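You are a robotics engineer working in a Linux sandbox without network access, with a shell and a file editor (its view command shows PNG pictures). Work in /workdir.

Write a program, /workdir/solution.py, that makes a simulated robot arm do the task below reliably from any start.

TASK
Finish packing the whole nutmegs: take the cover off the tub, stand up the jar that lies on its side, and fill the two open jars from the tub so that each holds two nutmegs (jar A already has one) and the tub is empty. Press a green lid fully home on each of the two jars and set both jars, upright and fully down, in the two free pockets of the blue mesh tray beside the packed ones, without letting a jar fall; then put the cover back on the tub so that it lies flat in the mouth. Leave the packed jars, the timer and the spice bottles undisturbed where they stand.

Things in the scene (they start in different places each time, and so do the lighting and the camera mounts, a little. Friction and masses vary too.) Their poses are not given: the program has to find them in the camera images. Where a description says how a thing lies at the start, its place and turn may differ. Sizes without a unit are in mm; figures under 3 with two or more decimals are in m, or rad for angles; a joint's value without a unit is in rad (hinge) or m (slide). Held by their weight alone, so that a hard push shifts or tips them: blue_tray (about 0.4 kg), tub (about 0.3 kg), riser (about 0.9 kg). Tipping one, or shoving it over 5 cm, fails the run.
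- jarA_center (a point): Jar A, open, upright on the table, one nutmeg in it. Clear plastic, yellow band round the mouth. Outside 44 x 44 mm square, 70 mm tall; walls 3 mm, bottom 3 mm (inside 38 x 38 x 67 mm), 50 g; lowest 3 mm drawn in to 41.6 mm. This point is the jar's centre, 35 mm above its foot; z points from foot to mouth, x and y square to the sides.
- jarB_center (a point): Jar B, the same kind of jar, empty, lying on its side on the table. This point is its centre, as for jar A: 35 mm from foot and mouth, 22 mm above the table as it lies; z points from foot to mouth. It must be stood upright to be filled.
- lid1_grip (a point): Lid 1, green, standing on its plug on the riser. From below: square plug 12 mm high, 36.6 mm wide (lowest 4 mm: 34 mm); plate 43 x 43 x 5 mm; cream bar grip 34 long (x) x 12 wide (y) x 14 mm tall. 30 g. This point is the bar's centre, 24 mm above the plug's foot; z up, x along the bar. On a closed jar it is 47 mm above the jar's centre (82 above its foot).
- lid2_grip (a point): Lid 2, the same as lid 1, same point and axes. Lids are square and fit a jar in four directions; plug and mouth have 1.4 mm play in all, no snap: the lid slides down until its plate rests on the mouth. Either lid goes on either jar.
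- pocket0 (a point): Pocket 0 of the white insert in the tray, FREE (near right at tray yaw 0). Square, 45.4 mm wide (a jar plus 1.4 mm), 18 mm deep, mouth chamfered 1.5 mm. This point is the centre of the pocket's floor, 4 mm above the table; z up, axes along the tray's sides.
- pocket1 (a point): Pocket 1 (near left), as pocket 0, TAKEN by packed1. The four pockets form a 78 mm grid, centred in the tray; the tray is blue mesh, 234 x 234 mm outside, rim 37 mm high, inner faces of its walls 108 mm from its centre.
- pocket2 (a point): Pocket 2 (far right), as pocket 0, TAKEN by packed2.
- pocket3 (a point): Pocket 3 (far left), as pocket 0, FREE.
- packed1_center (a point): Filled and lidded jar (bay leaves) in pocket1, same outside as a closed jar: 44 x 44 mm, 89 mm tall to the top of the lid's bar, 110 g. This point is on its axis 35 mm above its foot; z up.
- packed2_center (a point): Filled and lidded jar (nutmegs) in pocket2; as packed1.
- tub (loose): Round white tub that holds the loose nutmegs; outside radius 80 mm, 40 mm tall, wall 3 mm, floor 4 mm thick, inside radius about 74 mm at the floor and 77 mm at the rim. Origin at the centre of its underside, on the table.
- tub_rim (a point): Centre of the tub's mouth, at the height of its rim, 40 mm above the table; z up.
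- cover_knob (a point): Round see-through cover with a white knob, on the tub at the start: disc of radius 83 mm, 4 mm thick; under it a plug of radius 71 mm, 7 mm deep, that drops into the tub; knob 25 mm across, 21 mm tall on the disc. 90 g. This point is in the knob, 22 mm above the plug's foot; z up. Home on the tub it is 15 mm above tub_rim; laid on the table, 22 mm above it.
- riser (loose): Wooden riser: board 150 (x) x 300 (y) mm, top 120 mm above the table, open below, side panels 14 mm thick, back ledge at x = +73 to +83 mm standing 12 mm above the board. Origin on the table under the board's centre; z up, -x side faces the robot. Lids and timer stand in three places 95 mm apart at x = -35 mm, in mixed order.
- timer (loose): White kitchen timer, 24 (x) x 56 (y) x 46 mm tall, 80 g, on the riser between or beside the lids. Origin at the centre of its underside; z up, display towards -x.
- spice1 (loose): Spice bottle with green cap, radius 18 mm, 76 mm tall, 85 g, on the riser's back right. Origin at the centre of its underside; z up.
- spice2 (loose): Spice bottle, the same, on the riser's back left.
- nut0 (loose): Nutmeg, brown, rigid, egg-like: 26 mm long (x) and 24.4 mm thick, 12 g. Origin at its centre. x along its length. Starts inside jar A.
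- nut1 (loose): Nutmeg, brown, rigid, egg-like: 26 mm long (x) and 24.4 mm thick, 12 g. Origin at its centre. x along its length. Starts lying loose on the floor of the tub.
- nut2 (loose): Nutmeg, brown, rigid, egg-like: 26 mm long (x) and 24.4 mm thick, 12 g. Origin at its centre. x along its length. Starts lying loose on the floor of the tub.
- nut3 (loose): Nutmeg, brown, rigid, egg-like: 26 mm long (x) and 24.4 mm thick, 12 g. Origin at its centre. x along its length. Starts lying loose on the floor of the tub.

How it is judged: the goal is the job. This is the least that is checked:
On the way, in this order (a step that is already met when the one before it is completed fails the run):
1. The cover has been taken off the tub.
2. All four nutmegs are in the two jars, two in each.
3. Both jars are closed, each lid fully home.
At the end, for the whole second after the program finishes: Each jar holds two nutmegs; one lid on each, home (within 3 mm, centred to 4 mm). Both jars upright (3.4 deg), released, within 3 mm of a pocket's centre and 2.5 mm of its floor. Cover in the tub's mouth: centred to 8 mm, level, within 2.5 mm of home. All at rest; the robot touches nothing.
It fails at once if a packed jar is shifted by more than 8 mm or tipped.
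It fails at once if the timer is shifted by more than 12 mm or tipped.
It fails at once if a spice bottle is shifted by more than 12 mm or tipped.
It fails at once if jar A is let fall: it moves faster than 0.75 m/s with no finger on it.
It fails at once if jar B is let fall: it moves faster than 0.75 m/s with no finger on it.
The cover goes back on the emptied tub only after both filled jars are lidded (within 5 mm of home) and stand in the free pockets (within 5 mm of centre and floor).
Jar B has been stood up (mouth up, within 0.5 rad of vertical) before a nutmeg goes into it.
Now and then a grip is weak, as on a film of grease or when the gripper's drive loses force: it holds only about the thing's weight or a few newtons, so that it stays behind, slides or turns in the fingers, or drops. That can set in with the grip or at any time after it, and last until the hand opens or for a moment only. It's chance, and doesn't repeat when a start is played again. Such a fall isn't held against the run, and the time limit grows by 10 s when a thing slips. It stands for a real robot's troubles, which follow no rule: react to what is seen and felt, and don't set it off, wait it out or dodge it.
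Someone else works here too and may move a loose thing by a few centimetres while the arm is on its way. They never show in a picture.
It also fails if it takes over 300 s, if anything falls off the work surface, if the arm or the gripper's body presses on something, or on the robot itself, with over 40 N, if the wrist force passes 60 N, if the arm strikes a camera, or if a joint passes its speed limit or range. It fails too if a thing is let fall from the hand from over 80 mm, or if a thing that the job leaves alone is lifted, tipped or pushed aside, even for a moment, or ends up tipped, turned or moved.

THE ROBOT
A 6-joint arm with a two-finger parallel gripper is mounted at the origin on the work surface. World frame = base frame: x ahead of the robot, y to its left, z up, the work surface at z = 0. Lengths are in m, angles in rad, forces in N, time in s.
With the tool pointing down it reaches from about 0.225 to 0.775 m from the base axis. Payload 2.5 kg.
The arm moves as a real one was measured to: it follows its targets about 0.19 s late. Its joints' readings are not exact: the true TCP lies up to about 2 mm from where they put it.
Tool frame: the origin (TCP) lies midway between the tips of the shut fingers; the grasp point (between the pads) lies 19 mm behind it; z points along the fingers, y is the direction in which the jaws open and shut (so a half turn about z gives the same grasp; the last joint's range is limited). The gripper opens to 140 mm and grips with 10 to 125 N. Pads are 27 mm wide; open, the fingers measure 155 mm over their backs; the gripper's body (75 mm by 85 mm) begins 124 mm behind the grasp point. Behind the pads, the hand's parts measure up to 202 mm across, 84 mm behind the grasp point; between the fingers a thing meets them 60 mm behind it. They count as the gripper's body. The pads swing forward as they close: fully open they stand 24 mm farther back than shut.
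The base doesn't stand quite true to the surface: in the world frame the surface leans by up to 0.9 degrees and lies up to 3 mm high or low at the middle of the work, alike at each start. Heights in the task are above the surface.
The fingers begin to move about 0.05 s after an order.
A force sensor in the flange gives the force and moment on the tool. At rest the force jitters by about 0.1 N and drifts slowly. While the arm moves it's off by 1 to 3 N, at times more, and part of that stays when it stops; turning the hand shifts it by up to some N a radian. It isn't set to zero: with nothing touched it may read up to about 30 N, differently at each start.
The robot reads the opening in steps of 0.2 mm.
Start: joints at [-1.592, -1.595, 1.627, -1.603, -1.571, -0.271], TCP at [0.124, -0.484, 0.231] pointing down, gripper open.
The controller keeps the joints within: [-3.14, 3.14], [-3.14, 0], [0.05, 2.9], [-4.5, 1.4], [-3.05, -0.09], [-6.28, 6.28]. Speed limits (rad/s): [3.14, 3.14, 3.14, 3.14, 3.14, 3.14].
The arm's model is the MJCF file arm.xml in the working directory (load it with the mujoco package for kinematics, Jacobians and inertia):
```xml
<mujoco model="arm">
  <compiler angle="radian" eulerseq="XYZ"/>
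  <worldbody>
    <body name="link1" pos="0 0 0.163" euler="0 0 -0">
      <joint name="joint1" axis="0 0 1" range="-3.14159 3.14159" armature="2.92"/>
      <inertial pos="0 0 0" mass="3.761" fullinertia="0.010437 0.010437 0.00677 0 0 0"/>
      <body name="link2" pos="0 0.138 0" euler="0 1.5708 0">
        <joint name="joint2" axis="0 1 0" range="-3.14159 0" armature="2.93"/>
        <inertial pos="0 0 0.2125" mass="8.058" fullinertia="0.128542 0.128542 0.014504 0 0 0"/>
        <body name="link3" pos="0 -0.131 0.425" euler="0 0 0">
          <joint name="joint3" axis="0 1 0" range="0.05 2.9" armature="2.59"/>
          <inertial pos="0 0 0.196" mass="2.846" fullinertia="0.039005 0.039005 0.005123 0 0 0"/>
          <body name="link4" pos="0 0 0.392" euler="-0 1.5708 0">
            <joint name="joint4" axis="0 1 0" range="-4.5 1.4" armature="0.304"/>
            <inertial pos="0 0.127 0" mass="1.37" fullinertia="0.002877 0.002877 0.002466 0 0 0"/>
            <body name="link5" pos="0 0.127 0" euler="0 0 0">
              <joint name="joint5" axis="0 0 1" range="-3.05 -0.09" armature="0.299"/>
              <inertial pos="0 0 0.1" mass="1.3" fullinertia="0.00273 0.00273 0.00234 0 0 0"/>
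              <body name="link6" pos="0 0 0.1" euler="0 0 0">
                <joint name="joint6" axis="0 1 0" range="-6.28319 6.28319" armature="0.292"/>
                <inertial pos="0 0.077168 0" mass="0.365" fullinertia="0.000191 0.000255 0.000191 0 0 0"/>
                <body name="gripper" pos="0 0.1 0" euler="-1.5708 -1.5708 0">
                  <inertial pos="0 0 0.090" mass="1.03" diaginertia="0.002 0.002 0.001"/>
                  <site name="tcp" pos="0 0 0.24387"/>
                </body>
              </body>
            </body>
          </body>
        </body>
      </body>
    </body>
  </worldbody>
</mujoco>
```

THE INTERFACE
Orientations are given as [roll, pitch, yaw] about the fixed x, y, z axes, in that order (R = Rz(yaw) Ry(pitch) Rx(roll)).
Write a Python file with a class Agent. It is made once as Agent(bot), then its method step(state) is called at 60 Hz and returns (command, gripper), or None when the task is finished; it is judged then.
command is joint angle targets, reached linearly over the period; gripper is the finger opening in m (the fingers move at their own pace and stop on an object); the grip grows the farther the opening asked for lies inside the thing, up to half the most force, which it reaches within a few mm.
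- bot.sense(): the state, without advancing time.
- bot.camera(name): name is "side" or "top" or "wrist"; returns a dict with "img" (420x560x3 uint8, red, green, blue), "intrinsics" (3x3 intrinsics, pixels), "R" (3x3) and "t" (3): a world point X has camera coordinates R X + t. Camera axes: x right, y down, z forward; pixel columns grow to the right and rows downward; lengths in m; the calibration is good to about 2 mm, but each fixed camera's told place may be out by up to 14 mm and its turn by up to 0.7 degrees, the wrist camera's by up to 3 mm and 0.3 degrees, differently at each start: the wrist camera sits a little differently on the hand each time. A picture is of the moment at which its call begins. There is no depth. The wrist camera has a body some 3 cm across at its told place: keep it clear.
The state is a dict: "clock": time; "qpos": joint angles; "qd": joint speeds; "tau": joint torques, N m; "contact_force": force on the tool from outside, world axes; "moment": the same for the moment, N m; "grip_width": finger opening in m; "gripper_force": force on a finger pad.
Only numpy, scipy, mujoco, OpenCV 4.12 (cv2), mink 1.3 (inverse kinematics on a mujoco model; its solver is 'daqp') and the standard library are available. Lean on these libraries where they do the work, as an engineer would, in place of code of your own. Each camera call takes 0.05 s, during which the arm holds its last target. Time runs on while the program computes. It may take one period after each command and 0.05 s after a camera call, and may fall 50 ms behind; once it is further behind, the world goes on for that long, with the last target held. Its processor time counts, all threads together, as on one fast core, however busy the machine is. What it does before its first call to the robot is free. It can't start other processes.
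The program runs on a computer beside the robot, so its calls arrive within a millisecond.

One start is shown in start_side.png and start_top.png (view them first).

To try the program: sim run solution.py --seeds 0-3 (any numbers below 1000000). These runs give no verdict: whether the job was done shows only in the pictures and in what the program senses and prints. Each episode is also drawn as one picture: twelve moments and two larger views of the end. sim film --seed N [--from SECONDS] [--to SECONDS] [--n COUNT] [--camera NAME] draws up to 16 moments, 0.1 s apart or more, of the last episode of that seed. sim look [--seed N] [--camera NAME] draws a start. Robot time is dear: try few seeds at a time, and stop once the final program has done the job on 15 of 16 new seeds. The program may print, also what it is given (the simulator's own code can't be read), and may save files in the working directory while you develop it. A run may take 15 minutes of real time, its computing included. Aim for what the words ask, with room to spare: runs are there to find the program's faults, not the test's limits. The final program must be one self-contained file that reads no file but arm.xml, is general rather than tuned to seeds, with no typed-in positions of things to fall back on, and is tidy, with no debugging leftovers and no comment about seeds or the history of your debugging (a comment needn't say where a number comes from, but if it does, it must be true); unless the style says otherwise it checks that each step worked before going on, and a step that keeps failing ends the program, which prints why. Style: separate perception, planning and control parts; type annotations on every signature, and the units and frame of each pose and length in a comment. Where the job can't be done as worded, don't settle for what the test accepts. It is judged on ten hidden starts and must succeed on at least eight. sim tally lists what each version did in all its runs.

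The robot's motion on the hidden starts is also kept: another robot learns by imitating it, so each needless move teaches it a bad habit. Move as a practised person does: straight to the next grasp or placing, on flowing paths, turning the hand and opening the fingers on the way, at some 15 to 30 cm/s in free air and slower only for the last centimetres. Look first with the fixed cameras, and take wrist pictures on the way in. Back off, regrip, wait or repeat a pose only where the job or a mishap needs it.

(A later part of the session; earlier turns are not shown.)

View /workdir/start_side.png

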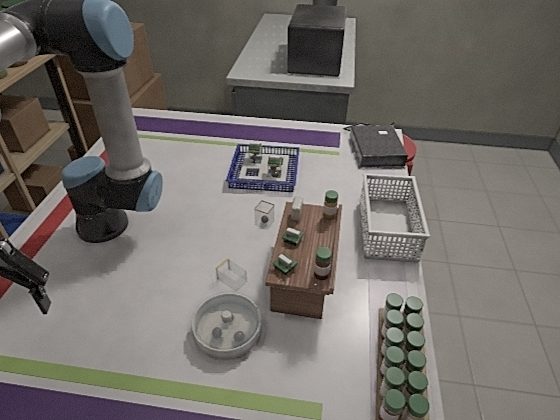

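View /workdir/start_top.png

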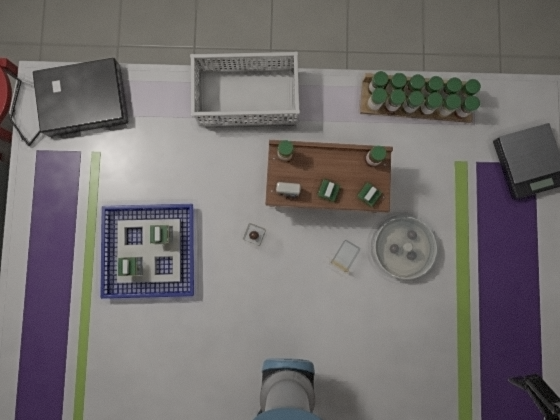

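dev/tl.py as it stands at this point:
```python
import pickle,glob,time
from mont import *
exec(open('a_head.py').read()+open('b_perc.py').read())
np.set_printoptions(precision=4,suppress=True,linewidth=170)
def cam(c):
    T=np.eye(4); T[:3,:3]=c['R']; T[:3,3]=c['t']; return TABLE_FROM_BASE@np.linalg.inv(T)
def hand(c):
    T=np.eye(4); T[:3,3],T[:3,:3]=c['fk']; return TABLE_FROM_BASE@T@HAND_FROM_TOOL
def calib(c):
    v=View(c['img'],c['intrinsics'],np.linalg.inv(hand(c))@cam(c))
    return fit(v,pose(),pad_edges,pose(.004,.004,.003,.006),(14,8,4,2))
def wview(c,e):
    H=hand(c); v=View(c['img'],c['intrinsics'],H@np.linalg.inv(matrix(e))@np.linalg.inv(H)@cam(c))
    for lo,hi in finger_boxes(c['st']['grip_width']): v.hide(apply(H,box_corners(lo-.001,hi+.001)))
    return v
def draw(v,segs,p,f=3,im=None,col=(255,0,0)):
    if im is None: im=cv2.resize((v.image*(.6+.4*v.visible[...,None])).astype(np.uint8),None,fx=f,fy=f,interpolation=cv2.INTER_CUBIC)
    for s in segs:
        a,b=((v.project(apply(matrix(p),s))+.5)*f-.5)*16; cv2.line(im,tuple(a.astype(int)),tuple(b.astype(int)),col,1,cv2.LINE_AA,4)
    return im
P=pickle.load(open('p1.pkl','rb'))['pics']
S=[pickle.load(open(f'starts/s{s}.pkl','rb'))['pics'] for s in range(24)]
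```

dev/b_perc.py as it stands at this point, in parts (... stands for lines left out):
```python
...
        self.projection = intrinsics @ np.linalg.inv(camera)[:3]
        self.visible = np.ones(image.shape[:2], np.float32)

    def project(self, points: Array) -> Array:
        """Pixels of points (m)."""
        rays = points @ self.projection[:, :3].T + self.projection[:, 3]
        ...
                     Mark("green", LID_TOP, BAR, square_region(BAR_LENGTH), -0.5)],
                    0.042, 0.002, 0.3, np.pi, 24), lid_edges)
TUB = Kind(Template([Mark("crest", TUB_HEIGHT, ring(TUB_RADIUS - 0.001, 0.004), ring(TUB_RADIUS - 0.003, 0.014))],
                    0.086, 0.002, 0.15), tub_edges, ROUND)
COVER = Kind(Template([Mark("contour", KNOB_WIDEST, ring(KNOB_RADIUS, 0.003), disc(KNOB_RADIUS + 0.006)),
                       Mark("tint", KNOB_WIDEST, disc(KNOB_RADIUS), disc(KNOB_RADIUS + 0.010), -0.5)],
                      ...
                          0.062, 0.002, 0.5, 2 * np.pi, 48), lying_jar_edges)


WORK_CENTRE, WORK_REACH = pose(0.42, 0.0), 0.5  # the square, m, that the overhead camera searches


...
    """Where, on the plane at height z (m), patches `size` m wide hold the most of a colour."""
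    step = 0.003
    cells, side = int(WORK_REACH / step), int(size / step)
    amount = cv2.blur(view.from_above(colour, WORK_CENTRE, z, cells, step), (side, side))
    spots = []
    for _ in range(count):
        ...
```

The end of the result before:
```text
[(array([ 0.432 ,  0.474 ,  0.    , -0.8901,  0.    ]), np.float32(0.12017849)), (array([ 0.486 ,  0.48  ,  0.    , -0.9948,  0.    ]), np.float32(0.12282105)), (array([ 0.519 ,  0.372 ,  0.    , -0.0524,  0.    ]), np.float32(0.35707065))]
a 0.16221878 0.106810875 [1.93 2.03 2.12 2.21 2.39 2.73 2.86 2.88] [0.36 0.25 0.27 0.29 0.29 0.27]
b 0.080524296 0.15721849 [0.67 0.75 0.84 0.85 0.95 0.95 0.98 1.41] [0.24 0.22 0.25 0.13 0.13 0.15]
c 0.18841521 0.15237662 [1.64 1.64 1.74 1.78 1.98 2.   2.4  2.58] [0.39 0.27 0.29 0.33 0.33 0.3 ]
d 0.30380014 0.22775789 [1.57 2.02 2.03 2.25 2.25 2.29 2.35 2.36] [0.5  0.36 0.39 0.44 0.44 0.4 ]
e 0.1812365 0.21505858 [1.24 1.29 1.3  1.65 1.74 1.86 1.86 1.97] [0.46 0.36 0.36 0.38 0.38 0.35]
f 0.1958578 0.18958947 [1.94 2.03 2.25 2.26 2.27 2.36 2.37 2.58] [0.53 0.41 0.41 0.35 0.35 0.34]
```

```bash
cd /workdir/dev; sed -i 's|0.086, 0.002, 0.15)|0.086, 0.002, 0.09)|' b_perc.py; cat > t6.py <<'E'
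from tl import *
ims=[]
for i in (2,12,13):
    c=S[i][0]; v=View(c['img'],c['intrinsics'],cam(c)); print(c['img'][300,45],densest(v,'blue',.037,.234,3))
    ims.append(np.repeat((np.clip(v.blue,0,1)*255).astype(np.uint8)[...,None],3,2))
mont(ims,'m.png')
E
python t6.py
```

View /workdir/dev/m.png

```text
[80 66 95] [array([0.462, 0.498, 0.   , 0.   , 0.   ]), array([0.918, 0.354, 0.   , 0.   , 0.   ]), array([ 0.333, -0.468,  0.   ,  0.   ,  0.   ])]
[57 41 73] [array([0.495, 0.498, 0.   , 0.   , 0.   ]), array([ 0.579, -0.498,  0.   ,  0.   ,  0.   ]), array([ 0.036, -0.045,  0.   ,  0.   ,  0.   ])]
[ 88  77 102] [array([0.522, 0.372, 0.   , 0.   , 0.   ]), array([ 0.6  , -0.498,  0.   ,  0.   ,  0.   ]), array([ 0.189, -0.03 ,  0.   ,  0.   ,  0.   ])]
```

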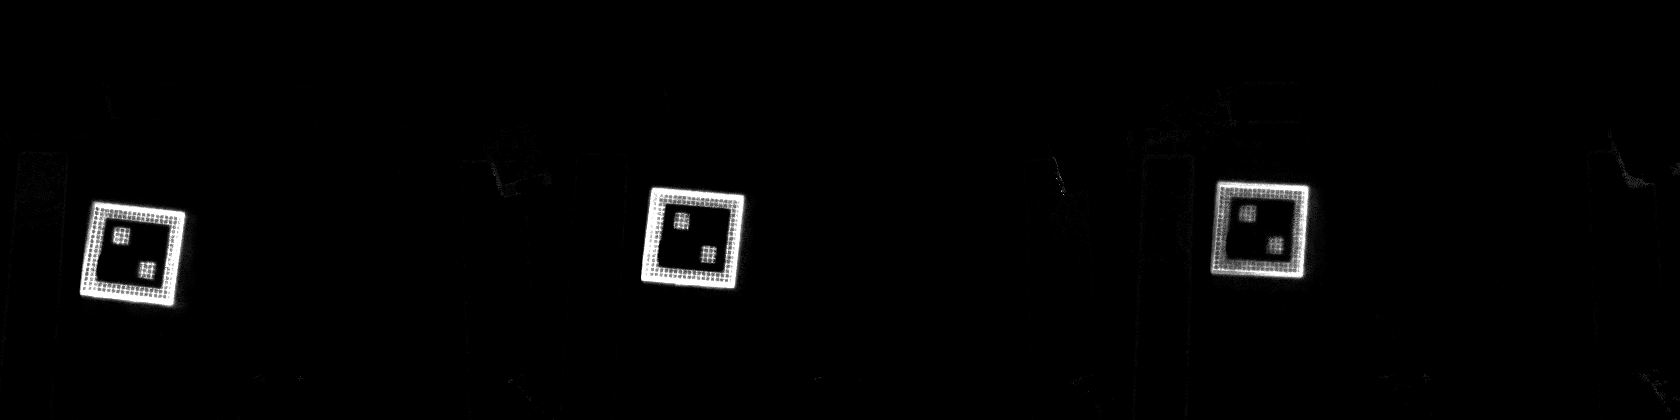

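```bash
cd /workdir/dev; python - <<'E'
s=open('b_perc.py').read()
def R(a,b):
    global s
    assert a in s,a
    s=s.replace(a,b)
R('(side, side))','(side, side), borderType=cv2.BORDER_CONSTANT)')
R('pose(0.42, 0.0), 0.5 ','pose(0.42, 0.0), 0.6 ')
R('''    def project(''','''    def rebase(self, transform: Array) -> None:
        """Changes the frame that poses are measured in; the 4x4 transform leads from the old to the new."""
        self.camera = transform @ self.camera
        self.projection = self.projection @ np.linalg.inv(transform)

    def project(''')
s+='''class Cameras:
    """Takes pictures and corrects the cameras' told places."""

    def __init__(self, bot: Any) -> None:
        self.bot = bot
        self.told_mount = self.mount = np.eye(4)  # wrist camera -> hand frame, as told and as measured
        self.top_shift = np.zeros(3)  # m, table frame: what the overhead camera's told place lacks

    def _take(self, name: str) -> tuple[Array, Array, Array]:
        """Image, intrinsics and the told 4x4 transform from the camera to the table frame."""
        picture = self.bot.camera(name)
        from_base = np.eye(4)
        from_base[:3, :3], from_base[:3, 3] = picture["R"], picture["t"]
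        return picture["img"], picture["intrinsics"], TABLE_FROM_BASE @ np.linalg.inv(from_base)

    def calibrate_wrist(self, hand: Array) -> None:
        """Measures how the wrist camera sits from the fully open pads. `hand`: 4x4, hand -> table frame."""
        image, intrinsics, camera = self._take("wrist")
        self.told_mount = np.linalg.inv(hand) @ camera
        seen = fit(View(image, intrinsics, self.told_mount), pose(), pad_edges,
                   pose(0.004, 0.004, 0.003, 0.006), (14, 8, 4, 2))
        if seen is None:
            raise Mishap("the wrist camera does not see the pads")
        self.mount = np.linalg.inv(matrix(seen)) @ self.told_mount

    def top(self) -> View:
        image, intrinsics, camera = self._take("top")
        camera[:3, 3] += self.top_shift
        return View(image, intrinsics, camera)

    def wrist(self, opening: float) -> tuple[View, Array]:
        """A view in the hand frame with the fingers (`opening` m apart) hidden, and the 4x4
        transform from the hand to the table frame at that moment."""
        image, intrinsics, camera = self._take("wrist")
        view = View(image, intrinsics, self.mount)
        for low, high in finger_boxes(opening):
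            view.hide(box_corners(low - 0.001, high + 0.001))
        return view, camera @ np.linalg.inv(self.told_mount)


'''
open('b_perc.py','w').write(s)
E
cat > c_plan.py <<'E'
# ======================================================================================
# Planning
# ======================================================================================

BOX, CYLINDER, SPHERE, CAPSULE = (int(getattr(mujoco.mjtGeom, f"mjGEOM_{name}"))
                                  for name in ("BOX", "CYLINDER", "SPHERE", "CAPSULE"))


@dataclass(frozen=True)
class Solid:
    shape: int
    size: Array  # m, as MuJoCo takes it
    half: Array  # m, half sides of the box round it
    frame: Array  # 4x4, its own centred frame -> the frame it is given in

    def moved(self, transform: Array) -> Solid:
        return Solid(self.shape, self.size, self.half, transform @ self.frame)


def box(p: Pose, low: Sequence[float], high: Sequence[float]) -> Solid:
    """The box between two corners (m) given in the frame of `p`."""
    half = (np.array(high) - low) / 2
    return Solid(BOX, half, half, matrix(p) @ matrix(pose(*(half + low))))


def block(p: Pose, side: float, bottom: float, top: float) -> Solid:
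    return box(p, (-side / 2, -side / 2, bottom), (side / 2, side / 2, top))


def cylinder(p: Pose, radius: float, bottom: float, top: float) -> Solid:
    half = (top - bottom) / 2
    return Solid(CYLINDER, np.array([radius, half, 0]), np.array([radius, radius, half]),
                 matrix(p) @ matrix(pose(z=bottom + half)))


def ball(centre: Sequence[float], radius: float) -> Solid:
    return Solid(SPHERE, np.array([radius, 0, 0]), np.full(3, radius), matrix(pose(*centre[:3])))


def capsule(a: Sequence[float], b: Sequence[float], radius: float) -> Solid:
    axis, frame = np.subtract(b, a), matrix(pose(*np.add(a, b) / 2))
    frame[:3, :3] = Rotation.align_vectors([axis], [[0, 0, 1]])[0].as_matrix()
    half = np.linalg.norm(axis) / 2
    return Solid(CAPSULE, np.array([radius, half, 0]), np.array([radius, radius, half + radius]), frame)


def solids_of(thing: Thing, p: Pose) -> list[Solid]:
    """What a thing takes up when it is at the pose `p`."""
    if isinstance(thing, Jar):
        return [block(p, JAR_SIDE, -JAR_HEIGHT / 2, (PACKED_HEIGHT if thing.closed else JAR_HEIGHT) - JAR_HEIGHT / 2)]
    match thing.name:
        case "nutmeg":
            return [ball(p, NUT_RADIUS)]
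        case "lid":
            return [block(p, LID_SIDE, 0.0, LID_TOP)]
        case "cover":
            return [cylinder(p, COVER_RADIUS, 0.0, COVER_DISC_TOP), cylinder(p, KNOB_RADIUS, 0.0, COVER_TOP)]
        case "timer":
            return [box(p, (-0.018, -0.032, 0.0), (0.018, 0.032, TIMER_HEIGHT))]
        case "tub":
            return [box(p + pose(yaw=yaw), (TUB_INNER, -0.016, 0.0), (TUB_RADIUS, 0.016, TUB_HEIGHT))
                    for yaw in np.arange(16) * np.pi / 8]
        case "riser":  # the second box is the row of spice bottles
            return [box(p, (RISER_FRONT, -RISER_WIDTH / 2, 0.0), (RISER_BACK, RISER_WIDTH / 2, RISER_HEIGHT)),
                    box(p, (0.015, -RISER_WIDTH / 2, 0.0), (RISER_BACK, RISER_WIDTH / 2, RISER_HEIGHT + SPICE_HEIGHT))]
        case _:  # the tray: walls, insert and the jars packed at the start
            edge = TRAY_SIDE / 2
            return [*(box(p + pose(yaw=k * QUARTER), (edge - 0.009, -edge, 0.0), (edge, edge, TRAY_HEIGHT)) for k in range(4)),
                    block(p, INSERT_SIDE, 0.0, INSERT_TOP),
                    *(block(compose(p, pose(*pocket, POCKET_FLOOR)), JAR_SIDE, 0.0, PACKED_HEIGHT) for pocket in TAKEN_POCKETS)]


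def scene_solids(scene: Scene, *left_out: Thing | None) -> list[Solid]:
    return [solid for thing in scene.things() if thing not in left_out for solid in solids_of(thing, thing.pose)]


TABLE = block(pose(), 3.0, -0.1, 0.0)


class Obstacles:
    """Distances from moving solids to a set of fixed ones, by MuJoCo's geometry."""

    FAR = 0.04  # m; gaps are not measured beyond this
    model = mujoco.MjModel.from_xml_string('<mujoco><worldbody><geom size="1"/><geom size="1"/></worldbody></mujoco>')
    data = mujoco.MjData(model)

    def __init__(self, solids: Sequence[Solid]) -> None:
        self.solids = solids
        self.inverses = np.linalg.inv(np.array([solid.frame for solid in solids]))[:, :3]
        self.halves = np.array([solid.half for solid in solids])

    def gaps(self, movers: Sequence[Solid], p: Pose | None = None) -> Array:
        """Each obstacle's gap (m) to the nearest mover. The movers are given in the frame of `p`, if any."""
        frames = np.array([mover.frame for mover in movers])
        frames = frames if p is None else matrix(p) @ frames
        local = self.inverses[:, None] @ frames[None]
        extent = (np.abs(local[..., :3]) @ np.array([mover.half for mover in movers])[..., None])[..., 0]
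        bounds = np.linalg.norm(np.maximum(np.abs(local[..., 3]) - extent - self.halves[:, None], 0), axis=2)
        gaps = np.full(len(self.solids), self.FAR)
        for i, j in zip(*np.nonzero(bounds < self.FAR)):
            if bounds[i, j] < gaps[i]:
                self._set(0, self.solids[i], self.solids[i].frame)
                self._set(1, movers[j], frames[j])
                gaps[i] = min(gaps[i], mujoco.mj_geomDistance(self.model, self.data, 0, 1, self.FAR, None))
        return gaps

    def gap(self, movers: Sequence[Solid], p: Pose | None = None) -> float:
        return float(self.gaps(movers, p).min())

    def _set(self, geom: int, solid: Solid, frame: Array) -> None:
        self.model.geom_type[geom], self.model.geom_size[geom] = solid.shape, solid.size
        self.data.geom_xpos[geom], self.data.geom_xmat[geom] = frame[:3, 3], frame[:3, :3].ravel()


class Robot:
    """The arm's kinematics and its bulk."""

    LINKS = {  # capsules round the links, m, in each link's frame
        "link1": [capsule((0, 0, -0.1), (0, 0, 0.02), 0.065)],
        "link2": [capsule((0, -0.1, 0), (0, 0.02, 0), 0.06), capsule((0, 0, 0), (0, 0, 0.4), 0.05)],
        "link3": [capsule((0, 0, 0), (0, 0, 0.39), 0.04)],
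        "link4": [capsule((0, -0.02, 0), (0, 0.12, 0), 0.042)],
        "link5": [capsule((0, 0, -0.02), (0, 0, 0.1), 0.042), capsule((0, -0.02, 0.1), (0, 0.06, 0.1), 0.042)],
    }

    def __init__(self) -> None:
        self.model = mujoco.MjModel.from_xml_path("arm.xml")
        self.configuration = mink.Configuration(self.model)
        self.task = mink.FrameTask("tcp", "site", position_cost=1.0, orientation_cost=0.3)
        self.limits = [mink.ConfigurationLimit(self.model)]
        self.camera_place = np.zeros(3)  # m, hand frame

    def hand(self, joints: Array) -> Array:
        """The 4x4 transform from the hand to the table frame."""
        self.configuration.update(joints)
        tool = self.configuration.get_transform_frame_to_world("tcp", "site").as_matrix()
        return TABLE_FROM_BASE @ tool @ HAND_FROM_TOOL

    def joints(self, hand: Pose, start: Array, rounds: int) -> Array:
        """Joint angles for a hand pose, solved from the angles `start`."""
        self.configuration.update(start)
        self.task.set_target(mink.SE3.from_matrix(BASE_FROM_TABLE @ matrix(hand) @ HAND_FROM_TOOL))
        for _ in range(rounds):
            change = mink.solve_ik(self.configuration, [self.task], 1.0, "daqp", damping=1e-5, limits=self.limits)
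            self.configuration.integrate_inplace(change, 1.0)
        return self.configuration.q

    def hand_solids(self, opening: float) -> list[Solid]:
        """Fingers (`opening` m apart), gripper body and wrist camera, in the hand frame."""
        return [*(box(pose(), low, high) for low, high in finger_boxes(opening)),
                box(pose(), (-0.038, -0.043, 0.143), (0.038, 0.043, 0.244)), ball(self.camera_place, 0.022)]

    def arm_gap(self, hand: Pose, opening: float, obstacles: Obstacles) -> float:
        """The least gap (m) of the arm to itself and to the obstacles; negative if the pose is out of reach."""
        bearing = np.arctan2(hand[Y], hand[X]) - 0.3
        joints = self.joints(hand, np.array([bearing, -1.5, 2.0, -2.07 + hand[TILT] * np.cos(hand[YAW] - bearing),
                                             -QUARTER, wrap(bearing - hand[YAW])]), 7)
        slack = np.minimum(joints - self.model.jnt_range[:, 0], self.model.jnt_range[:, 1] - joints)
        if slack.min() < 0.08 or np.abs(self.hand(joints) - matrix(hand)).max() > 0.002:
            return -1.0
        links = {}
        for name, solids in self.LINKS.items():
            frame = TABLE_FROM_BASE @ self.configuration.get_transform_frame_to_world(name, "body").as_matrix()
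            links[name] = [solid.moved(frame) for solid in solids]
        gripper, wrist = [solid.moved(matrix(hand)) for solid in self.hand_solids(opening)], links["link4"] + links["link5"]
        return min(Obstacles(links["link1"] + links["link2"]).gap(wrist + gripper),
                   Obstacles(links["link3"]).gap(gripper), obstacles.gap(links["link3"] + wrist))


# ---- Paths ----

STRIDE = np.array([1.0, 1.0, 1.0, 0.14, 0.22])  # m of path per m and per rad: turning takes time too
UP = pose(z=1.0)


def smoothstep(share: Array) -> Array:
    share = np.clip(share, 0, 1)
    return share * share * (3 - 2 * share)


class Path:
    """A line of hand poses, measured (m) by its length with turns counted in."""

    def __init__(self, poses: Array) -> None:
        self.poses = poses
        self.marks = np.r_[0.0, np.cumsum(np.linalg.norm(np.diff(poses, axis=0) * STRIDE, axis=1))]
        self.length = float(self.marks[-1])

    def at(self, distance: float) -> Pose:
        return np.array([np.interp(distance, self.marks, column) for column in self.poses.T])

    def bent(self, begin: float, end: float, goal: Pose) -> Path:
        """The path from `begin` on, eased over to a new goal by the time it reaches `end`."""
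        marks = np.unique(np.r_[np.linspace(begin, end, 12), self.marks[self.marks > begin]])
        poses = np.array([np.interp(marks, self.marks, column) for column in self.poses.T]).T
        return Path(poses + smoothstep((marks - begin) / (end - begin))[:, None] * (goal - self.poses[-1]))


def arch(start: Pose, goal: Pose, leave: float, enter: float, height: float) -> Path:
    """Straight up by `leave`, over in a curve no lower than `height`, straight down for the last `enter` (all m)."""
    first, last = start + leave * UP, goal + enter * UP
    span = apart(start, goal) + 1e-9
    bulge = min(0.03, 0.4 * np.linalg.norm((goal - start) * STRIDE * (1, 1, 0, 1, 1)))
    corners = np.array([first[:3], last[:3]])
    corners[:, Z] = np.maximum(corners[:, Z] + (bulge if leave else 0.0, bulge), height)
    if not leave and span < 0.03:  # already over the goal
        corners[1, Z] = max(last[Z], min(corners[:, Z]))
    cut = (corners[1] - corners[0]) * min(0.5, 0.09 / span)
    u = np.linspace(0, 1, 16)[:, None]
    curve = np.vstack([(1 - u) ** 2 * a + 2 * u * (1 - u) * b + u ** 2 * c for a, b, c in
                       ((first[:3], corners[0], corners[0] + cut), (corners[1] - cut, corners[1], last[:3]))])
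    along = np.r_[0.0, np.cumsum(np.linalg.norm(np.diff(curve, axis=0), axis=1) + 1e-9)]
    share = np.linspace(0, 1, 48)
    points = np.array([np.interp(share * along[-1], along, column) for column in curve.T]).T
    turns = start[3:] + (0.5 * share + 0.5 * smoothstep(share))[:, None] * (goal - start)[3:]
    return Path(np.vstack([start, np.c_[points, turns], goal]))


def shortfall(path: Path, begin: float, end: float, movers: Sequence[Solid], obstacles: Obstacles) -> float:
    """By how much (m) a stretch of the path comes too near to anything. It should keep 15 mm away, or,
    from what is nearer than that at its ends, about as far as it is there."""
    gaps = np.array([obstacles.gaps(movers, path.at(distance))
                     for distance in np.linspace(begin, end, int(abs(end - begin) / 0.014) + 3)])
    return float((np.minimum(0.015, np.minimum(gaps[0], gaps[-1]) - 0.002) - gaps).max())


def route(start: Pose, goal: Pose, leave: float, enter: float, movers: Sequence[Solid], obstacles: Obstacles) -> Path:
    """The lowest arch on which the movers (hand frame) pass clear of the obstacles."""
    lowest = min(start[Z] + leave, goal[Z] + enter) + 0.02
    height, tried = 0.0, []
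    while height < 0.32:
        path = arch(start, goal, leave, enter, height)
        lack = shortfall(path, leave, path.length - enter, movers, obstacles)
        if lack <= 0:
            return path
        tried.append((round(lack, 3), height, path))
        height = max(height, lowest) + 0.02 + lack
    lack, _, path = min(tried, key=lambda attempt: attempt[:2])
    if lack > 0.008:
        raise Mishap("there is no clear way")
    return path


# ---- Grasps and places ----

def clearest(choices: Iterable[tuple[float, Pose]], movers: Sequence[Solid], obstacles: Obstacles, wanted: float) -> Pose:
    """Of hand poses, each with its cost, the cheapest that keeps the `wanted` gap (m), or else the clearest."""
    best, widest = None, 0.0
    for _, hand in sorted(choices, key=lambda choice: choice[0]):
        gap = obstacles.gap(movers, hand)
        if gap >= wanted:
            return hand
        if gap > widest:
            best, widest = hand, gap + 0.0005
    if best is None:
        raise Mishap("there is no room for the hand")
    return best


def turn_cost(hand: Pose, now: Pose) -> float:
    """The turn (rad) from `now`, with a leaning towards the camera facing away from the base."""
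    return abs(hand[YAW] - now[YAW]) + 0.6 * abs(hand[YAW] - np.arctan2(hand[Y], hand[X]))


def hands_round(goal: Pose, held: Pose, period: float, now: Pose) -> list[tuple[float, Pose]]:
    """The hand poses, with their costs, that put a thing (at `held` in the hand frame) on `goal`,
    given that it may be turned by any multiple of `period` (rad)."""
    count = round(2 * np.pi / period)
    nearest = turned(goal, now[YAW] + held[YAW], period)
    hands = [hand_for(nearest + pose(yaw=k * period), held) for k in range(-(count // 2), count // 2 + 1)]
    return [(turn_cost(hand, now), hand) for hand in hands]


def spots_round(centre: Array, reach: float, step: float) -> list[Pose]:
    """Places on the table within `reach` (m) of `centre`, `step` m apart, that the arm gets at with ease."""
    offsets = np.arange(-reach, reach + 1e-9, step)
    spots = [pose(centre[X] + dx, centre[Y] + dy) for dx, dy in product(offsets, offsets)]
    return [spot for spot in spots if NEAREST + 0.08 < apart(spot, pose()) < FARTHEST - 0.12]


def parking_spot(scene: Scene) -> Pose:
    """Where to lay the cover: near the tub, on the robot's side of it, and away from the jars."""
    obstacles = Obstacles(scene_solids(scene, scene.cover))
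    spots = [spot for spot in spots_round(scene.tub.pose, 0.24, 0.02)
             if spot[X] < scene.tub.pose[X] - 0.08 and apart(spot, scene.tub.pose) > TUB_RADIUS + COVER_RADIUS + 0.035]
    costs = [apart(spot, scene.tub.pose) + max(0.0, 0.33 - min(apart(spot, jar.pose) for jar in scene.jars)) for spot in spots]
    return clearest(zip(costs, spots), solids_of(scene.cover, pose()), obstacles, 0.03)


JAR_OPENING = 0.064  # m, on the way in to a lying jar


def lying_grasp(lean: float, facing: int) -> Pose:
    """A lying jar's pose in the hand frame, for a hand that leans by `lean` (rad) towards its mouth,
    with the camera on the side of its foot (`facing` 1) or its mouth (-1)."""
    tilt = -facing * (QUARTER - lean)
    return pose(-0.005 * np.sin(tilt), 0.0, 0.011 - 0.005 * np.cos(tilt), 0.0, tilt)


def faced(jar: Pose, facing: int, near_yaw: float) -> Pose:
    """A lying jar's pose, described with its yaw towards its foot (`facing` 1) or its mouth (-1)."""
    flip = np.sign(jar[TILT]) == facing
    return turned(pose(*jar[:3], jar[YAW] + np.pi * flip, -facing * QUARTER), near_yaw, 2 * np.pi)


def standing_place(robot: Robot, scene: Scene, jar: Jar, grasp: Pose, held: Pose) -> Steps:
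    """Returns the hand pose near `grasp` that stands the jar (at `held` in the hand frame) with
    room round it for the later steps, or None."""
    others = scene_solids(scene, jar)
    things, everything = Obstacles(others), Obstacles([*others, TABLE])
    room, gripper = [cylinder(pose(), 0.05, 0.0, JAR_HEIGHT)], robot.hand_solids(JAR_OPENING)
    spots = [spot for spot in spots_round(jar.pose, 0.15, 0.03) if things.gap(room, spot) > 0.03]
    yield
    choices = sorted(product(spots, np.radians([0, 30, -30, 60, -60, 90, -90, 120, -120])),
                     key=lambda choice: apart(choice[0], jar.pose) + 0.08 * abs(choice[1]))
    for count, (spot, turn) in enumerate(choices[:400]):
        hand = hand_for(at(spot, STANDING) + pose(yaw=grasp[YAW] + turn), held)
        if things.gap(gripper, hand) > 0.02 and everything.gap(gripper, hand) > 0.008:
            halfway = (grasp + hand) / 2 + 0.05 * UP
            if all(robot.arm_gap(p, JAR_OPENING, everything) > 0.025 for p in (hand, halfway)):
                return hand
            yield
        elif count % 15 == 14:
            yield
    return None


def lying_grasps(robot: Robot, scene: Scene, jar: Jar, now: Pose) -> Iterable[tuple[Pose, Pose]]:
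    """The clear ways of taking a lying jar, best first: the hand pose, and the jar's pose in the hand frame."""
    others = scene_solids(scene, jar)
    things, everything = Obstacles(others), Obstacles([*others, TABLE])
    for wanted, facing, lean in product((0.015, 0.004), (1, -1), np.radians([33, 27, 40, 21, 48, 56, 15])):
        held = lying_grasp(lean, facing)
        hand = hand_for(faced(jar.pose, facing, now[YAW] / 2), held)
        if things.gap(robot.hand_solids(JAR_OPENING), hand) > wanted and all(
                robot.arm_gap(hand + rise * UP, JAR_OPENING, everything) > 0.03 for rise in (0.0, 0.08)):
            yield hand, held


E
cat > d_ctrl.py <<'E'
# ======================================================================================
# Control
# ======================================================================================

PERIOD = 1 / 60  # s


class Arm:
    """Runs the hand along a path, slowing for its end, and feels what it meets."""

    CRUISE, CREEP, TOUCH = 0.27, 0.016, 0.007  # m/s: in free air, inside a fit, onto a seat
    SPEED_UP, SLOW_DOWN = 0.9, 0.4  # m/s^2
    LEAD = 0.10  # s by which the targets run ahead, against the arm's lag
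    JOINT_SPEED = 2.4  # rad/s
    SMOOTHING = 8  # periods over which the targets are averaged

    def __init__(self, robot: Robot, state: dict[str, Any]) -> None:
        self.robot = robot
        self.state = state
        self.joints = np.array(state["qpos"])  # the targets last sent
        self.opening = MAX_OPENING  # m, as ordered
        self.hand = pose_of(robot.hand(self.joints))  # as measured
        self.forces: deque[Array] = deque(maxlen=18)  # N, world axes
        self.sense(state)
        self.halt()

    def sense(self, state: dict[str, Any]) -> None:
        self.state = state
        self.hand = pose_of(self.robot.hand(state["qpos"]), self.hand[YAW])
        self.forces.append(np.array(state["contact_force"]))

    @property
    def width(self) -> float:
        """The fingers' measured opening, m."""
        return self.state["grip_width"]

    @property
    def push(self) -> Array:
        """The force (N, world axes) that has newly come on the tool; the sensor's slow drift drops out."""
        return self.forces[-1] - np.median(np.array(self.forces)[:8], axis=0)

    @property
    def remaining(self) -> float:
        return self.path.length - self.travelled

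    @property
    def arrived(self) -> bool:
        return self.remaining <= 0 and np.linalg.norm((self.hand - self.aim) * STRIDE) < 0.001

    def halt(self) -> None:
        """Stops dead where the hand is, which also takes the pressure off a contact."""
        self.aim = self.smoothed = self.hand.copy()
        self.recent = deque([self.aim] * self.SMOOTHING, maxlen=self.SMOOTHING)
        self.speed = 0.0
        self.follow(Path(self.aim[None]))

    def brake(self) -> None:
        """Slows to a stop along the path."""
        end = min(self.travelled + self.speed ** 2 / (4 * self.SPEED_UP), self.path.length)
        self.follow(Path(np.array([self.aim, self.path.at(end)])))

    def follow(self, path: Path, creep: float = 0.0, touch: float = 0.0) -> None:
        """Takes up a path that starts at `aim`. Its last `creep` m go slowly and its last `touch` m slower still."""
        self.path, self.travelled, self.creep, self.touch = path, 0.0, creep, touch

    def command(self) -> tuple[Array, float]:
        """Advances by one period: the joint targets (rad) and the finger opening (m)."""
        stretches = [(0.0, 0.01)] + [(length, speed) for length, speed in
                                     ((self.creep, self.CREEP), (self.touch, self.TOUCH)) if length]
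        limit = min(np.sqrt(speed ** 2 + 2 * self.SLOW_DOWN * max(self.remaining - length, 0.0)) for length, speed in stretches)
        self.speed = min(self.speed + self.SPEED_UP * PERIOD, self.CRUISE, limit) if self.remaining > 0 else 0.0
        self.travelled = min(self.travelled + self.speed * PERIOD, self.path.length)
        self.aim = self.path.at(self.travelled)

        self.recent.append(self.aim)
        before, self.smoothed = self.smoothed, np.mean(self.recent, axis=0)
        target = self.smoothed + (self.smoothed - before) * self.LEAD / PERIOD
        change = self.robot.joints(target, self.joints, 2) - self.joints
        excess = max(np.abs(change).max() / (self.JOINT_SPEED * PERIOD), 1.0)
        self.speed /= excess
        self.joints = self.joints + change / excess
        return self.joints.copy(), self.opening


E
cat > e_job.py <<'E'
# ======================================================================================
# The job
# ======================================================================================

@dataclass(frozen=True)
class Grip:
    """How a kind of thing is taken. Lengths in m."""
    held: Pose  # the thing's pose in the hand frame
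    width: float
    opening: float  # on the way in and out
    enter: float  # the TCP is this far above its grasp when the fingertips are just above the thing
    period: float  # rad of yaw between grasps that are alike


KNOB_GRIP = Grip(pose(z=-0.014), 0.025, 0.050, 0.024, np.pi / 12)
NUT_GRIP = Grip(pose(z=0.005), 0.025, 0.040, 0.024, np.pi / 12)
LID_GRIP = Grip(pose(z=-0.0195), BAR_WIDTH, 0.034, 0.018, np.pi)
JAR_GRIP = Grip(pose(z=-0.003), JAR_SIDE, 0.058, 0.056, QUARTER)

SQUEEZE = 0.002  # m by which the opening asked for lies inside a thing
LOOKS = (0.135, 0.065, 0.016)  # m of path before a way's entry at which wrist pictures are taken
SEARCH = 0.055  # m round its expected place within which a thing is sought: someone may have moved it
BUMP, CONTACT = 15.0, 3.0  # N: a collision on the way, a touch at a creep
OVERSHOOT = 0.003  # m beyond a seat that the hand may go to feel it
TRIES = 5


@dataclass
class Load:
    """The thing in the hand."""
    thing: Thing
    held: Pose  # hand frame
    width: float  # m, as gripped
    taken_at: Pose  # the hand's pose


class Dropped(Mishap):
    """The thing in the hand has left it."""


class Job:
    def __init__(self, robot: Robot, arm: Arm, cameras: Cameras) -> None:
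        self.robot, self.arm, self.cameras = robot, arm, cameras
        self.scene: Scene
        self.load: Load | None = None
        self.leave = 0.0  # m that the hand must rise to be free of what it last took or let go
        self.registered = False  # whether the overhead camera has been set against the wrist camera

    # ---- The order of work ----

    def run(self) -> Steps:
        try:
            self.cameras.calibrate_wrist(self.robot.hand(self.arm.state["qpos"]))
            self.robot.camera_place = self.cameras.mount[:3, 3]
            self.scene = survey(self.cameras.top())
            while step := self.next_step():
                self.say(step[0])
                yield from step[1]
            yield from self.travel(lambda: self.arm.hand + 0.06 * UP, self.arm.opening, 0.0)
        except Mishap as mishap:
            self.say(f"giving up: {mishap}")

    def next_step(self) -> tuple[str, Steps] | None:
        scene = self.scene
        packed = all(jar.pocket is not None for jar in scene.jars)
        if scene.covered:
            return None if packed else ("take the cover off", self.uncover())
        for jar in scene.jars:
            if jar.lying:
                return f"stand {jar.name} up", self.stand(jar)
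        for jar in sorted(scene.jars, key=lambda jar: jar.nuts):
            if jar.nuts < 2:
                return f"put a nutmeg into {jar.name}", self.fill(jar)
        for jar in sorted(scene.jars, key=lambda jar: (not jar.closed, apart(jar.pose, self.arm.hand))):
            if not jar.closed:
                return f"close {jar.name}", self.close(jar)
            if jar.pocket is None:
                return f"set {jar.name} in the tray", self.stow(jar)
        return "put the cover back", self.cover()

    def say(self, text: str) -> None:
        print(f"{self.arm.state['clock']:6.1f} s  {text}")

    # ---- The steps ----

    def uncover(self) -> Steps:
        scene = self.scene
        yield from self.pick(scene.cover, KNOB_GRIP, self.see_cover)
        self.leave = COVER_PLUG + 0.008
        spot = parking_spot(scene)
        hand = self.choose(hands_round(spot + pose(yaw=self.arm.aim[YAW]), self.load.held, KNOB_GRIP.period, self.arm.aim), KNOB_GRIP.opening)
        yield from self.travel(lambda: hand, self.arm.opening, 0.01, creep=0.004)
        yield from self.release(KNOB_GRIP.opening, KNOB_GRIP.enter)
        top = self.cameras.top()
        for found in TUB.template.search(top, scene.tub.pose, SEARCH):
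            self.shift_overhead(scene.tub.pose - found, top)
        self.see_nuts(top, scene.tub.pose)

    def stand(self, jar: Jar) -> Steps:
        for hand, held in lying_grasps(self.robot, self.scene, jar, self.arm.aim):
            break
        else:
            raise Mishap("there is no room to take the lying jar")
        facing = -int(np.sign(held[TILT]))
        yield from self.travel(lambda: hand_for(faced(jar.pose, facing, hand[YAW]), held), JAR_OPENING, 0.042, jar,
                               lambda view: self.see_lying(view, jar))
        self.arm.opening = JAR_SIDE - SQUEEZE
        place = yield from standing_place(self.robot, self.scene, jar, self.arm.aim, held)
        jar.pose = faced(jar.pose, facing, hand[YAW])
        yield from self.close_on(jar, JAR_SIDE)
        self.leave = 0.012
        goal = compose(place, held)
        yield from self.travel(lambda: hand_for(goal, self.load.held), self.arm.opening, 0.012, creep=0.005)
        yield from self.release(JAR_OPENING, 0.045)

    def fill(self, jar: Jar) -> Steps:
        scene = self.scene
        nut = min(scene.nuts, key=lambda nut: apart(nut.pose, jar.pose))
        yield from self.pick(nut, NUT_GRIP, lambda view: self.see_nut(view, nut))
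        self.leave = 0.015
        over = pose(z=JAR_HEIGHT / 2 + 0.002) + pose(z=self.load.held[Z])
        hand = self.choose(hands_round(pose(*compose(jar.pose, over)[:3], self.arm.aim[YAW]), self.load.held, NUT_GRIP.period, self.arm.aim),
                           NUT_GRIP.opening, jar)
        yield from self.travel(lambda: hand_for(pose(*compose(jar.pose, over)[:3], hand[YAW]), self.load.held),
                               self.arm.opening, 0.012, None, lambda view: self.see_standing(view, jar))
        yield from self.release(NUT_GRIP.opening, 0.008)
        scene.nuts.remove(nut)
        jar.nuts += 1

    def close(self, jar: Jar) -> Steps:
        scene = self.scene
        lid = min(scene.lids, key=lambda lid: apart(lid.pose, jar.pose))
        yield from self.pick(lid, LID_GRIP, lambda view: self.see_lid(view, lid))
        self.leave = 0.012
        grasp = self.choose(hands_round(jar.pose, JAR_GRIP.held, QUARTER, self.arm.aim), JAR_GRIP.opening, jar)
        short = yield from self.travel(
            lambda: hand_for(compose(turned(jar.pose, grasp[YAW], QUARTER), LID_HOME), self.load.held),
            self.arm.opening, LID_PLUG + 0.006, None, lambda view: self.see_standing(view, jar), creep=LID_PLUG + 0.003)
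        if short > 0.002:
            raise Mishap(f"the lid stuck {short * 1000:.0f} mm above home")
        yield from self.release(JAR_GRIP.opening, 0.0)
        scene.lids.remove(lid)
        jar.closed = True

    def stow(self, jar: Jar) -> Steps:
        scene = self.scene
        if apart(self.arm.aim, jar.pose) < 0.005 and not self.leave:
            self.see_closed(self.look(), jar)
            hand = hand_for(turned(jar.pose, self.arm.aim[YAW], QUARTER), JAR_GRIP.held)
            self.arm.follow(Path(np.array([self.arm.aim, hand])))
            while not self.arm.arrived:
                yield
            yield from self.close_on(jar, JAR_SIDE)
        else:
            yield from self.pick(jar, JAR_GRIP, lambda view: self.see_closed(view, jar))
        self.leave = 0.015
        taken = [other.pocket for other in scene.jars]
        pocket = max((k for k in range(2) if k not in taken), key=lambda k: apart(scene.in_tray(FREE_POCKETS[k]), jar.pose))
        hand = self.choose(hands_round(scene.in_tray(FREE_POCKETS[pocket]), self.load.held, QUARTER, self.arm.aim), JAR_GRIP.opening)
        depth = INSERT_TOP - POCKET_FLOOR
        short = yield from self.travel(
            lambda: hand_for(turned(scene.in_tray(FREE_POCKETS[pocket]), hand[YAW], QUARTER), self.load.held),
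            self.arm.opening, depth + 0.008, None, self.see_tray, creep=depth + 0.003)
        if short > 0.002:
            raise Mishap(f"the jar stuck {short * 1000:.0f} mm above the pocket's floor")
        yield from self.release(JAR_GRIP.opening, JAR_GRIP.enter)
        jar.pocket = pocket

    def cover(self) -> Steps:
        scene = self.scene
        yield from self.pick(scene.cover, KNOB_GRIP, self.see_cover)
        self.leave = 0.012
        hand = self.choose(hands_round(at(scene.tub.pose, COVER_HOME) + pose(yaw=self.arm.aim[YAW]), self.load.held, KNOB_GRIP.period, self.arm.aim), KNOB_GRIP.opening)
        short = yield from self.travel(lambda: hand_for(at(scene.tub.pose, COVER_HOME) + pose(yaw=hand[YAW]), self.load.held),
                                       self.arm.opening, COVER_PLUG + 0.008, None, self.see_tub, creep=COVER_PLUG + 0.003)
        yield from self.release(KNOB_GRIP.opening, KNOB_GRIP.enter)

    # ---- Seeing: each brings the scene up to date from a view and says whether it saw the thing ----

    def look(self) -> View:
        """A wrist picture in the table frame, with the hand and its load hidden."""
        view, hand = self.cameras.wrist(self.arm.width)
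        self.dbg_view(view, hand)  #DEV
        if self.load:
            for solid in solids_of(self.load.thing, self.load.held)[-1:]:
                view.hide(apply(solid.frame, box_corners(-solid.half - 0.001, solid.half + 0.001)))
        view.rebase(hand)
        return view

    def dbg_view(self, view, hand): pass  #DEV

    def update(self, thing: Thing, found: Pose | None) -> bool:
        if found is not None:
            thing.pose = found
        return found is not None

    def shift_overhead(self, error: Pose, view: View | None = None) -> None:
        """Corrects the overhead camera, and the things known only from it, by a level error (m)."""
        scene, shift = self.scene, pose(error[X], error[Y])
        self.cameras.top_shift += shift[:3]
        if view:
            view.rebase(matrix(shift))
        for thing in (scene.tray, scene.riser, scene.timer, *scene.jars, *scene.lids):
            thing.pose = thing.pose + shift

    def see_tub(self, view: View) -> bool:
        return self.update(self.scene.tub, TUB.find(view, self.scene.tub.pose, SEARCH))

    def see_cover(self, view: View) -> bool:
        scene, before = self.scene, self.scene.tub.pose
        if not scene.covered:
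            return self.update(scene.cover, COVER.find(view, scene.cover.pose, SEARCH))
        if not self.see_tub(view):
            return False
        if not self.registered:
            self.shift_overhead(scene.tub.pose - before)
            self.registered = True
        scene.cover.pose = at(scene.tub.pose, COVER_HOME)
        self.update(scene.cover, COVER.find(view, scene.cover.pose, 0.008))
        return True

    def see_lying(self, view: View, jar: Jar) -> bool:
        guess = faced(jar.pose, 1, jar.pose[YAW])
        return (self.update(jar, LYING_JAR.find(view, guess, SEARCH, 0.3))
                or self.update(jar, LYING_JAR.find(view, guess, SEARCH)))

    def see_standing(self, view: View, jar: Jar) -> bool:
        return self.update(jar, STANDING_JAR.find(view, at(jar.pose, STANDING) + pose(yaw=jar.pose[YAW]), SEARCH))

    def see_closed(self, view: View, jar: Jar) -> bool:
        lid = LID.find(view, compose(jar.pose, LID_HOME), SEARCH)
        return self.update(jar, None if lid is None else lid - LID_HOME)

    def see_lid(self, view: View, lid: Thing) -> bool:
        return self.update(lid, LID.find(view, lid.pose, 0.045))

    def see_tray(self, view: View) -> bool:
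        return self.update(self.scene.tray, TRAY.find(view, self.scene.tray.pose, 0.035, 0.08))

    def see_nuts(self, view: View, centre: Pose) -> None:
        found = NUT.template.search(view, pose(*centre[:2], TUB_FLOOR + NUT_RADIUS), TUB_INNER, spacing=0.02)
        self.scene.nuts = [Thing("nutmeg", p) for p in found if apart(p, centre) < TUB_INNER]

    def see_nut(self, view: View, nut: Thing) -> bool:
        self.see_tub(view)
        found = NUT.template.search(view, pose(*self.scene.tub.pose[:2], TUB_FLOOR + NUT_RADIUS), TUB_INNER, spacing=0.02)
        for p in found:
            other = min(self.scene.nuts, key=lambda other: apart(other.pose, p))
            if apart(other.pose, p) < 0.02:
                other.pose = p
        return any(p is nut.pose for p in found)

    # ---- Moving and gripping ----

    def choose(self, choices: list[tuple[float, Pose]], opening: float, target: Thing | None = None) -> Pose:
        """The best of the hand poses, judged by its room from everything but the target and the load."""
        obstacles = Obstacles(scene_solids(self.scene, target, self.load and self.load.thing))
        return clearest(choices, self.robot.hand_solids(opening), obstacles, 0.008)

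    def pick(self, thing: Thing, grip: Grip, see: Callable[[View], bool]) -> Steps:
        """Takes a thing from above."""
        round_thing = grip.period < QUARTER
        if round_thing:
            thing.pose = pose(*thing.pose[:3], self.arm.aim[YAW])
        hand = self.choose(hands_round(thing.pose, grip.held, grip.period, self.arm.aim), grip.opening, thing)

        def aim() -> Pose:
            p = pose(*thing.pose[:3], hand[YAW]) if round_thing else turned(thing.pose, hand[YAW], grip.period)
            return hand_for(p, grip.held)

        yield from self.travel(aim, grip.opening, grip.enter, None, see)
        yield from self.close_on(thing, grip.width)

    def close_on(self, thing: Thing, width: float) -> Steps:
        """Closes the fingers on a thing `width` m wide and notes how it sits in the hand."""
        arm = self.arm
        arm.opening = width - SQUEEZE
        widths: deque[float] = deque(maxlen=4)
        for _ in range(40):
            yield
            widths.append(arm.width)
            if len(widths) == 4 and np.ptp(widths) < 0.0003 and arm.state["gripper_force"] > 3:
                break
        else:
            raise Mishap(f"the fingers closed on no {thing.name}")
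        print("   grip", arm.width, arm.state["gripper_force"])  #DEV
        seen = relative(arm.hand, pose(*thing.pose[:3], arm.hand[YAW], thing.pose[TILT]))
        self.load = Load(thing, pose(seen[X], 0.0, seen[Z], 0.0, seen[TILT]), arm.width, arm.hand)

    def release(self, opening: float, leave: float) -> Steps:
        """Lets the load go; the hand is then to rise by `leave` (m) before it moves off."""
        self.load.thing.pose = compose(self.arm.hand, self.load.held)
        self.load, self.leave, self.arm.opening = None, leave, opening
        for _ in range(30):
            yield
            if self.arm.width > opening - 0.004:
                break

    def travel(self, aim: Callable[[], Pose], opening: float, enter: float, target: Thing | None = None,
               see: Callable[[View], bool] | None = None, creep: float = 0.0) -> Steps:
        """Takes the hand to `aim()`, which follows what `see` makes of the pictures taken on the way.
        The last `enter` m go straight down. With `creep`, that many m go slowly, on until the load
        touches down; it then returns how far (m) above the aim that was."""
        arm = self.arm
        beyond = OVERSHOOT if creep else 0.0
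        entry = enter + beyond

        def surroundings() -> tuple[list[Solid], Obstacles]:
            load = solids_of(self.load.thing, self.load.held) if self.load else []
            return (self.robot.hand_solids(max(opening, arm.opening)) + load,
                    Obstacles([*scene_solids(self.scene, self.load and self.load.thing), TABLE]))

        def follow(path: Path) -> None:
            arm.follow(path, creep + beyond, 2 * beyond - 0.001 * bool(creep))

        def plan() -> list[float]:
            follow(route(arm.aim, goal - beyond * UP, self.leave, entry + (0.012 if see else 0.0), *surroundings()))
            return [entry + distance for distance in LOOKS] if see else []

        goal = aim()
        looks, free_at, seen = plan(), arm.aim[Z] + self.leave - 1e-6, see is None
        while not arm.arrived:
            if arm.aim[Z] >= free_at:
                arm.opening, self.leave = opening, 0.0
            if looks and arm.remaining <= looks[0] and not self.leave:
                looks = [distance for distance in looks if distance < arm.remaining]
                seen = see(self.look())
                before, goal = goal, aim()
                change, room = np.linalg.norm((goal - before) * STRIDE), arm.remaining - entry
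                print("   look", round(arm.remaining * 1000), seen, np.round((goal - before) * 1000, 1))  #DEV
                if not seen and not looks:
                    raise Mishap("it is not to be seen where it was")
                if change > 0.5 * room:
                    looks = plan()
                elif seen:
                    follow(arm.path.bent(arm.travelled, arm.path.length - entry - 0.4 * room, goal - beyond * UP))
            if creep and arm.hand[Z] - goal[Z] < creep and arm.push[Z] > CONTACT:
                arm.halt()
                print("   touch", np.round((arm.hand - goal) * 1000, 1))  #DEV
                return arm.hand[Z] - goal[Z]
            self.watch()
            yield
        return -beyond

    def watch(self) -> None:
        """Raises a mishap if the hand has bumped into something or lost its load."""
        arm = self.arm
        if np.linalg.norm(arm.push) > BUMP:
            arm.halt()
            raise Mishap("the hand bumped into something")
        if self.load and arm.width < self.load.width - 0.0012 and arm.state["gripper_force"] < 1:
            raise Dropped(f"the {self.load.thing.name} slipped out")


class Agent:
    def __init__(self, bot: Any) -> None:
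        robot = Robot()
        self.arm = Arm(robot, bot.sense())
        self.job = Job(robot, self.arm, Cameras(bot))
        self.steps = self.job.run()

    def step(self, state: dict[str, Any]) -> tuple[Array, float] | None:
        self.arm.sense(state)
        try:
            next(self.steps)
        except StopIteration:
            return None
        return self.arm.command()
E
cat > z_dev.py <<'E'

import os as _os, pickle as _pk, time as _time, traceback as _tb
np.set_printoptions(precision=4, suppress=True, linewidth=170)
_Agent = Agent
class _Bot:
    def __init__(s, bot): s.bot, s.f, s.agent = bot, None, None
    def sense(s): return s.bot.sense()
    def camera(s, name):
        c = s.bot.camera(name)
        if s.f is None:
            fn = f"dev/logs/{int(c['img'].sum())}.pkl"; s.f = open(fn, 'wb'); print('LOG', fn)
        j = s.agent.job
        _pk.dump(('pic', dict(c, name=name, st=s.agent.arm.state, load=j.load and (j.load.thing.name, j.load.held),
                 scene=[(t.name, t.pose) for t in j.scene.things()] if hasattr(j, 'scene') else None)), s.f); s.f.flush()
        return c
class Agent(_Agent):
    def __init__(s, bot):
        s.b = _Bot(bot); s.b.agent = s; super().__init__(s.b)
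    def step(s, st):
        t = _time.process_time()
        try: r = super().step(st)
        except Exception: print(_tb.format_exc()); r = None
        a = s.arm
        if s.b.f: _pk.dump(('st', np.r_[st['clock'], a.hand, a.aim, st['contact_force'], st['moment'], st['grip_width'], st['gripper_force'], a.opening, _time.process_time() - t, st['qpos'], a.push]), s.b.f); s.b.f.flush()
        return r
E
cat > go.sh <<'E'
#!/bin/bash
# build the logging variant and run it
cd /workdir; mkdir -p dev/logs
cat dev/a_head.py dev/b_perc.py dev/c_plan.py dev/d_ctrl.py dev/e_job.py dev/z_dev.py $2 > dev/run.py
sim run dev/run.py --seeds $1 > dev/run.out; cat dev/run.out >> dev/all.out
python - <<'P'
import re,os
t=open('dev/run.out').read()
for s,f in re.findall(r'seed (\d+): .*?LOG (dev/logs/\d+.pkl)',t,re.S):
    if os.path.exists(f): os.rename(f,f'dev/logs/s{s}.pkl')
P
cat dev/run.out
E
chmod +x go.sh
cat > t7.py <<'E'
from tl import *
exec(open('c_plan.py').read()+open('d_ctrl.py').read()+open('e_job.py').read())
import os; os.chdir('..'); print(mujoco.__version__)
rb=Robot(); rb.camera_place=np.array([.0836,.003,.2235])
O=Obstacles([block(pose(),.1,0,.1)])
print([round(O.gap([m],pose(.08,0,.05,.3)),4) for m in (block(pose(),.02,0,.02),cylinder(pose(),.01,0,.02),ball([0,0,0],.01))], O.gap([block(pose(),.02,0,.02)],pose(.055,0,.05)))
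def run(g):
    n=0
    try:
        while True: next(g); n+=1
    except StopIteration as e: return e.value,n
for i,s in enumerate(S):
    c=s[0]; sc=survey(View(c['img'],c['intrinsics'],cam(c)))
    t=time.time(); sp=parking_spot(sc); t0=time.time()-t; sc.cover.pose=sp; jar=sc.jars[1]
    t=time.time(); h,held=next(lying_grasps(rb,sc,jar,pose(yaw=-1))); t1=time.time()-t
    t=time.time(); pl,n=run(standing_place(rb,sc,jar,h,held)); t2=time.time()-t
    t=time.time(); p=route(sp+.014*UP,h,.024,.054,rb.hand_solids(.064),Obstacles(scene_solids(sc)+[TABLE])); t3=time.time()-t
    print(i,sp[:2],h,pl,n,np.round([t0,t1,t2,t3],3),p.poses[:,2].max().round(3))
E
python t7.py
```

```text
Traceback (most recent call last):
  File "/workdir/dev/t7.py", line 2, in <module>
    exec(open('c_plan.py').read()+open('d_ctrl.py').read()+open('e_job.py').read())
    ~~~~^^^^^^^^^^^^^^^^^^^^^^^^^^^^^^^^^^^^^^^^^^^^^^^^^^^^^^^^^^^^^^^^^^^^^^^^^^^
  File "<string>", line 10, in <module>
  File "<string>", line 16, in Solid
NameError: name 'Solid' is not defined
```

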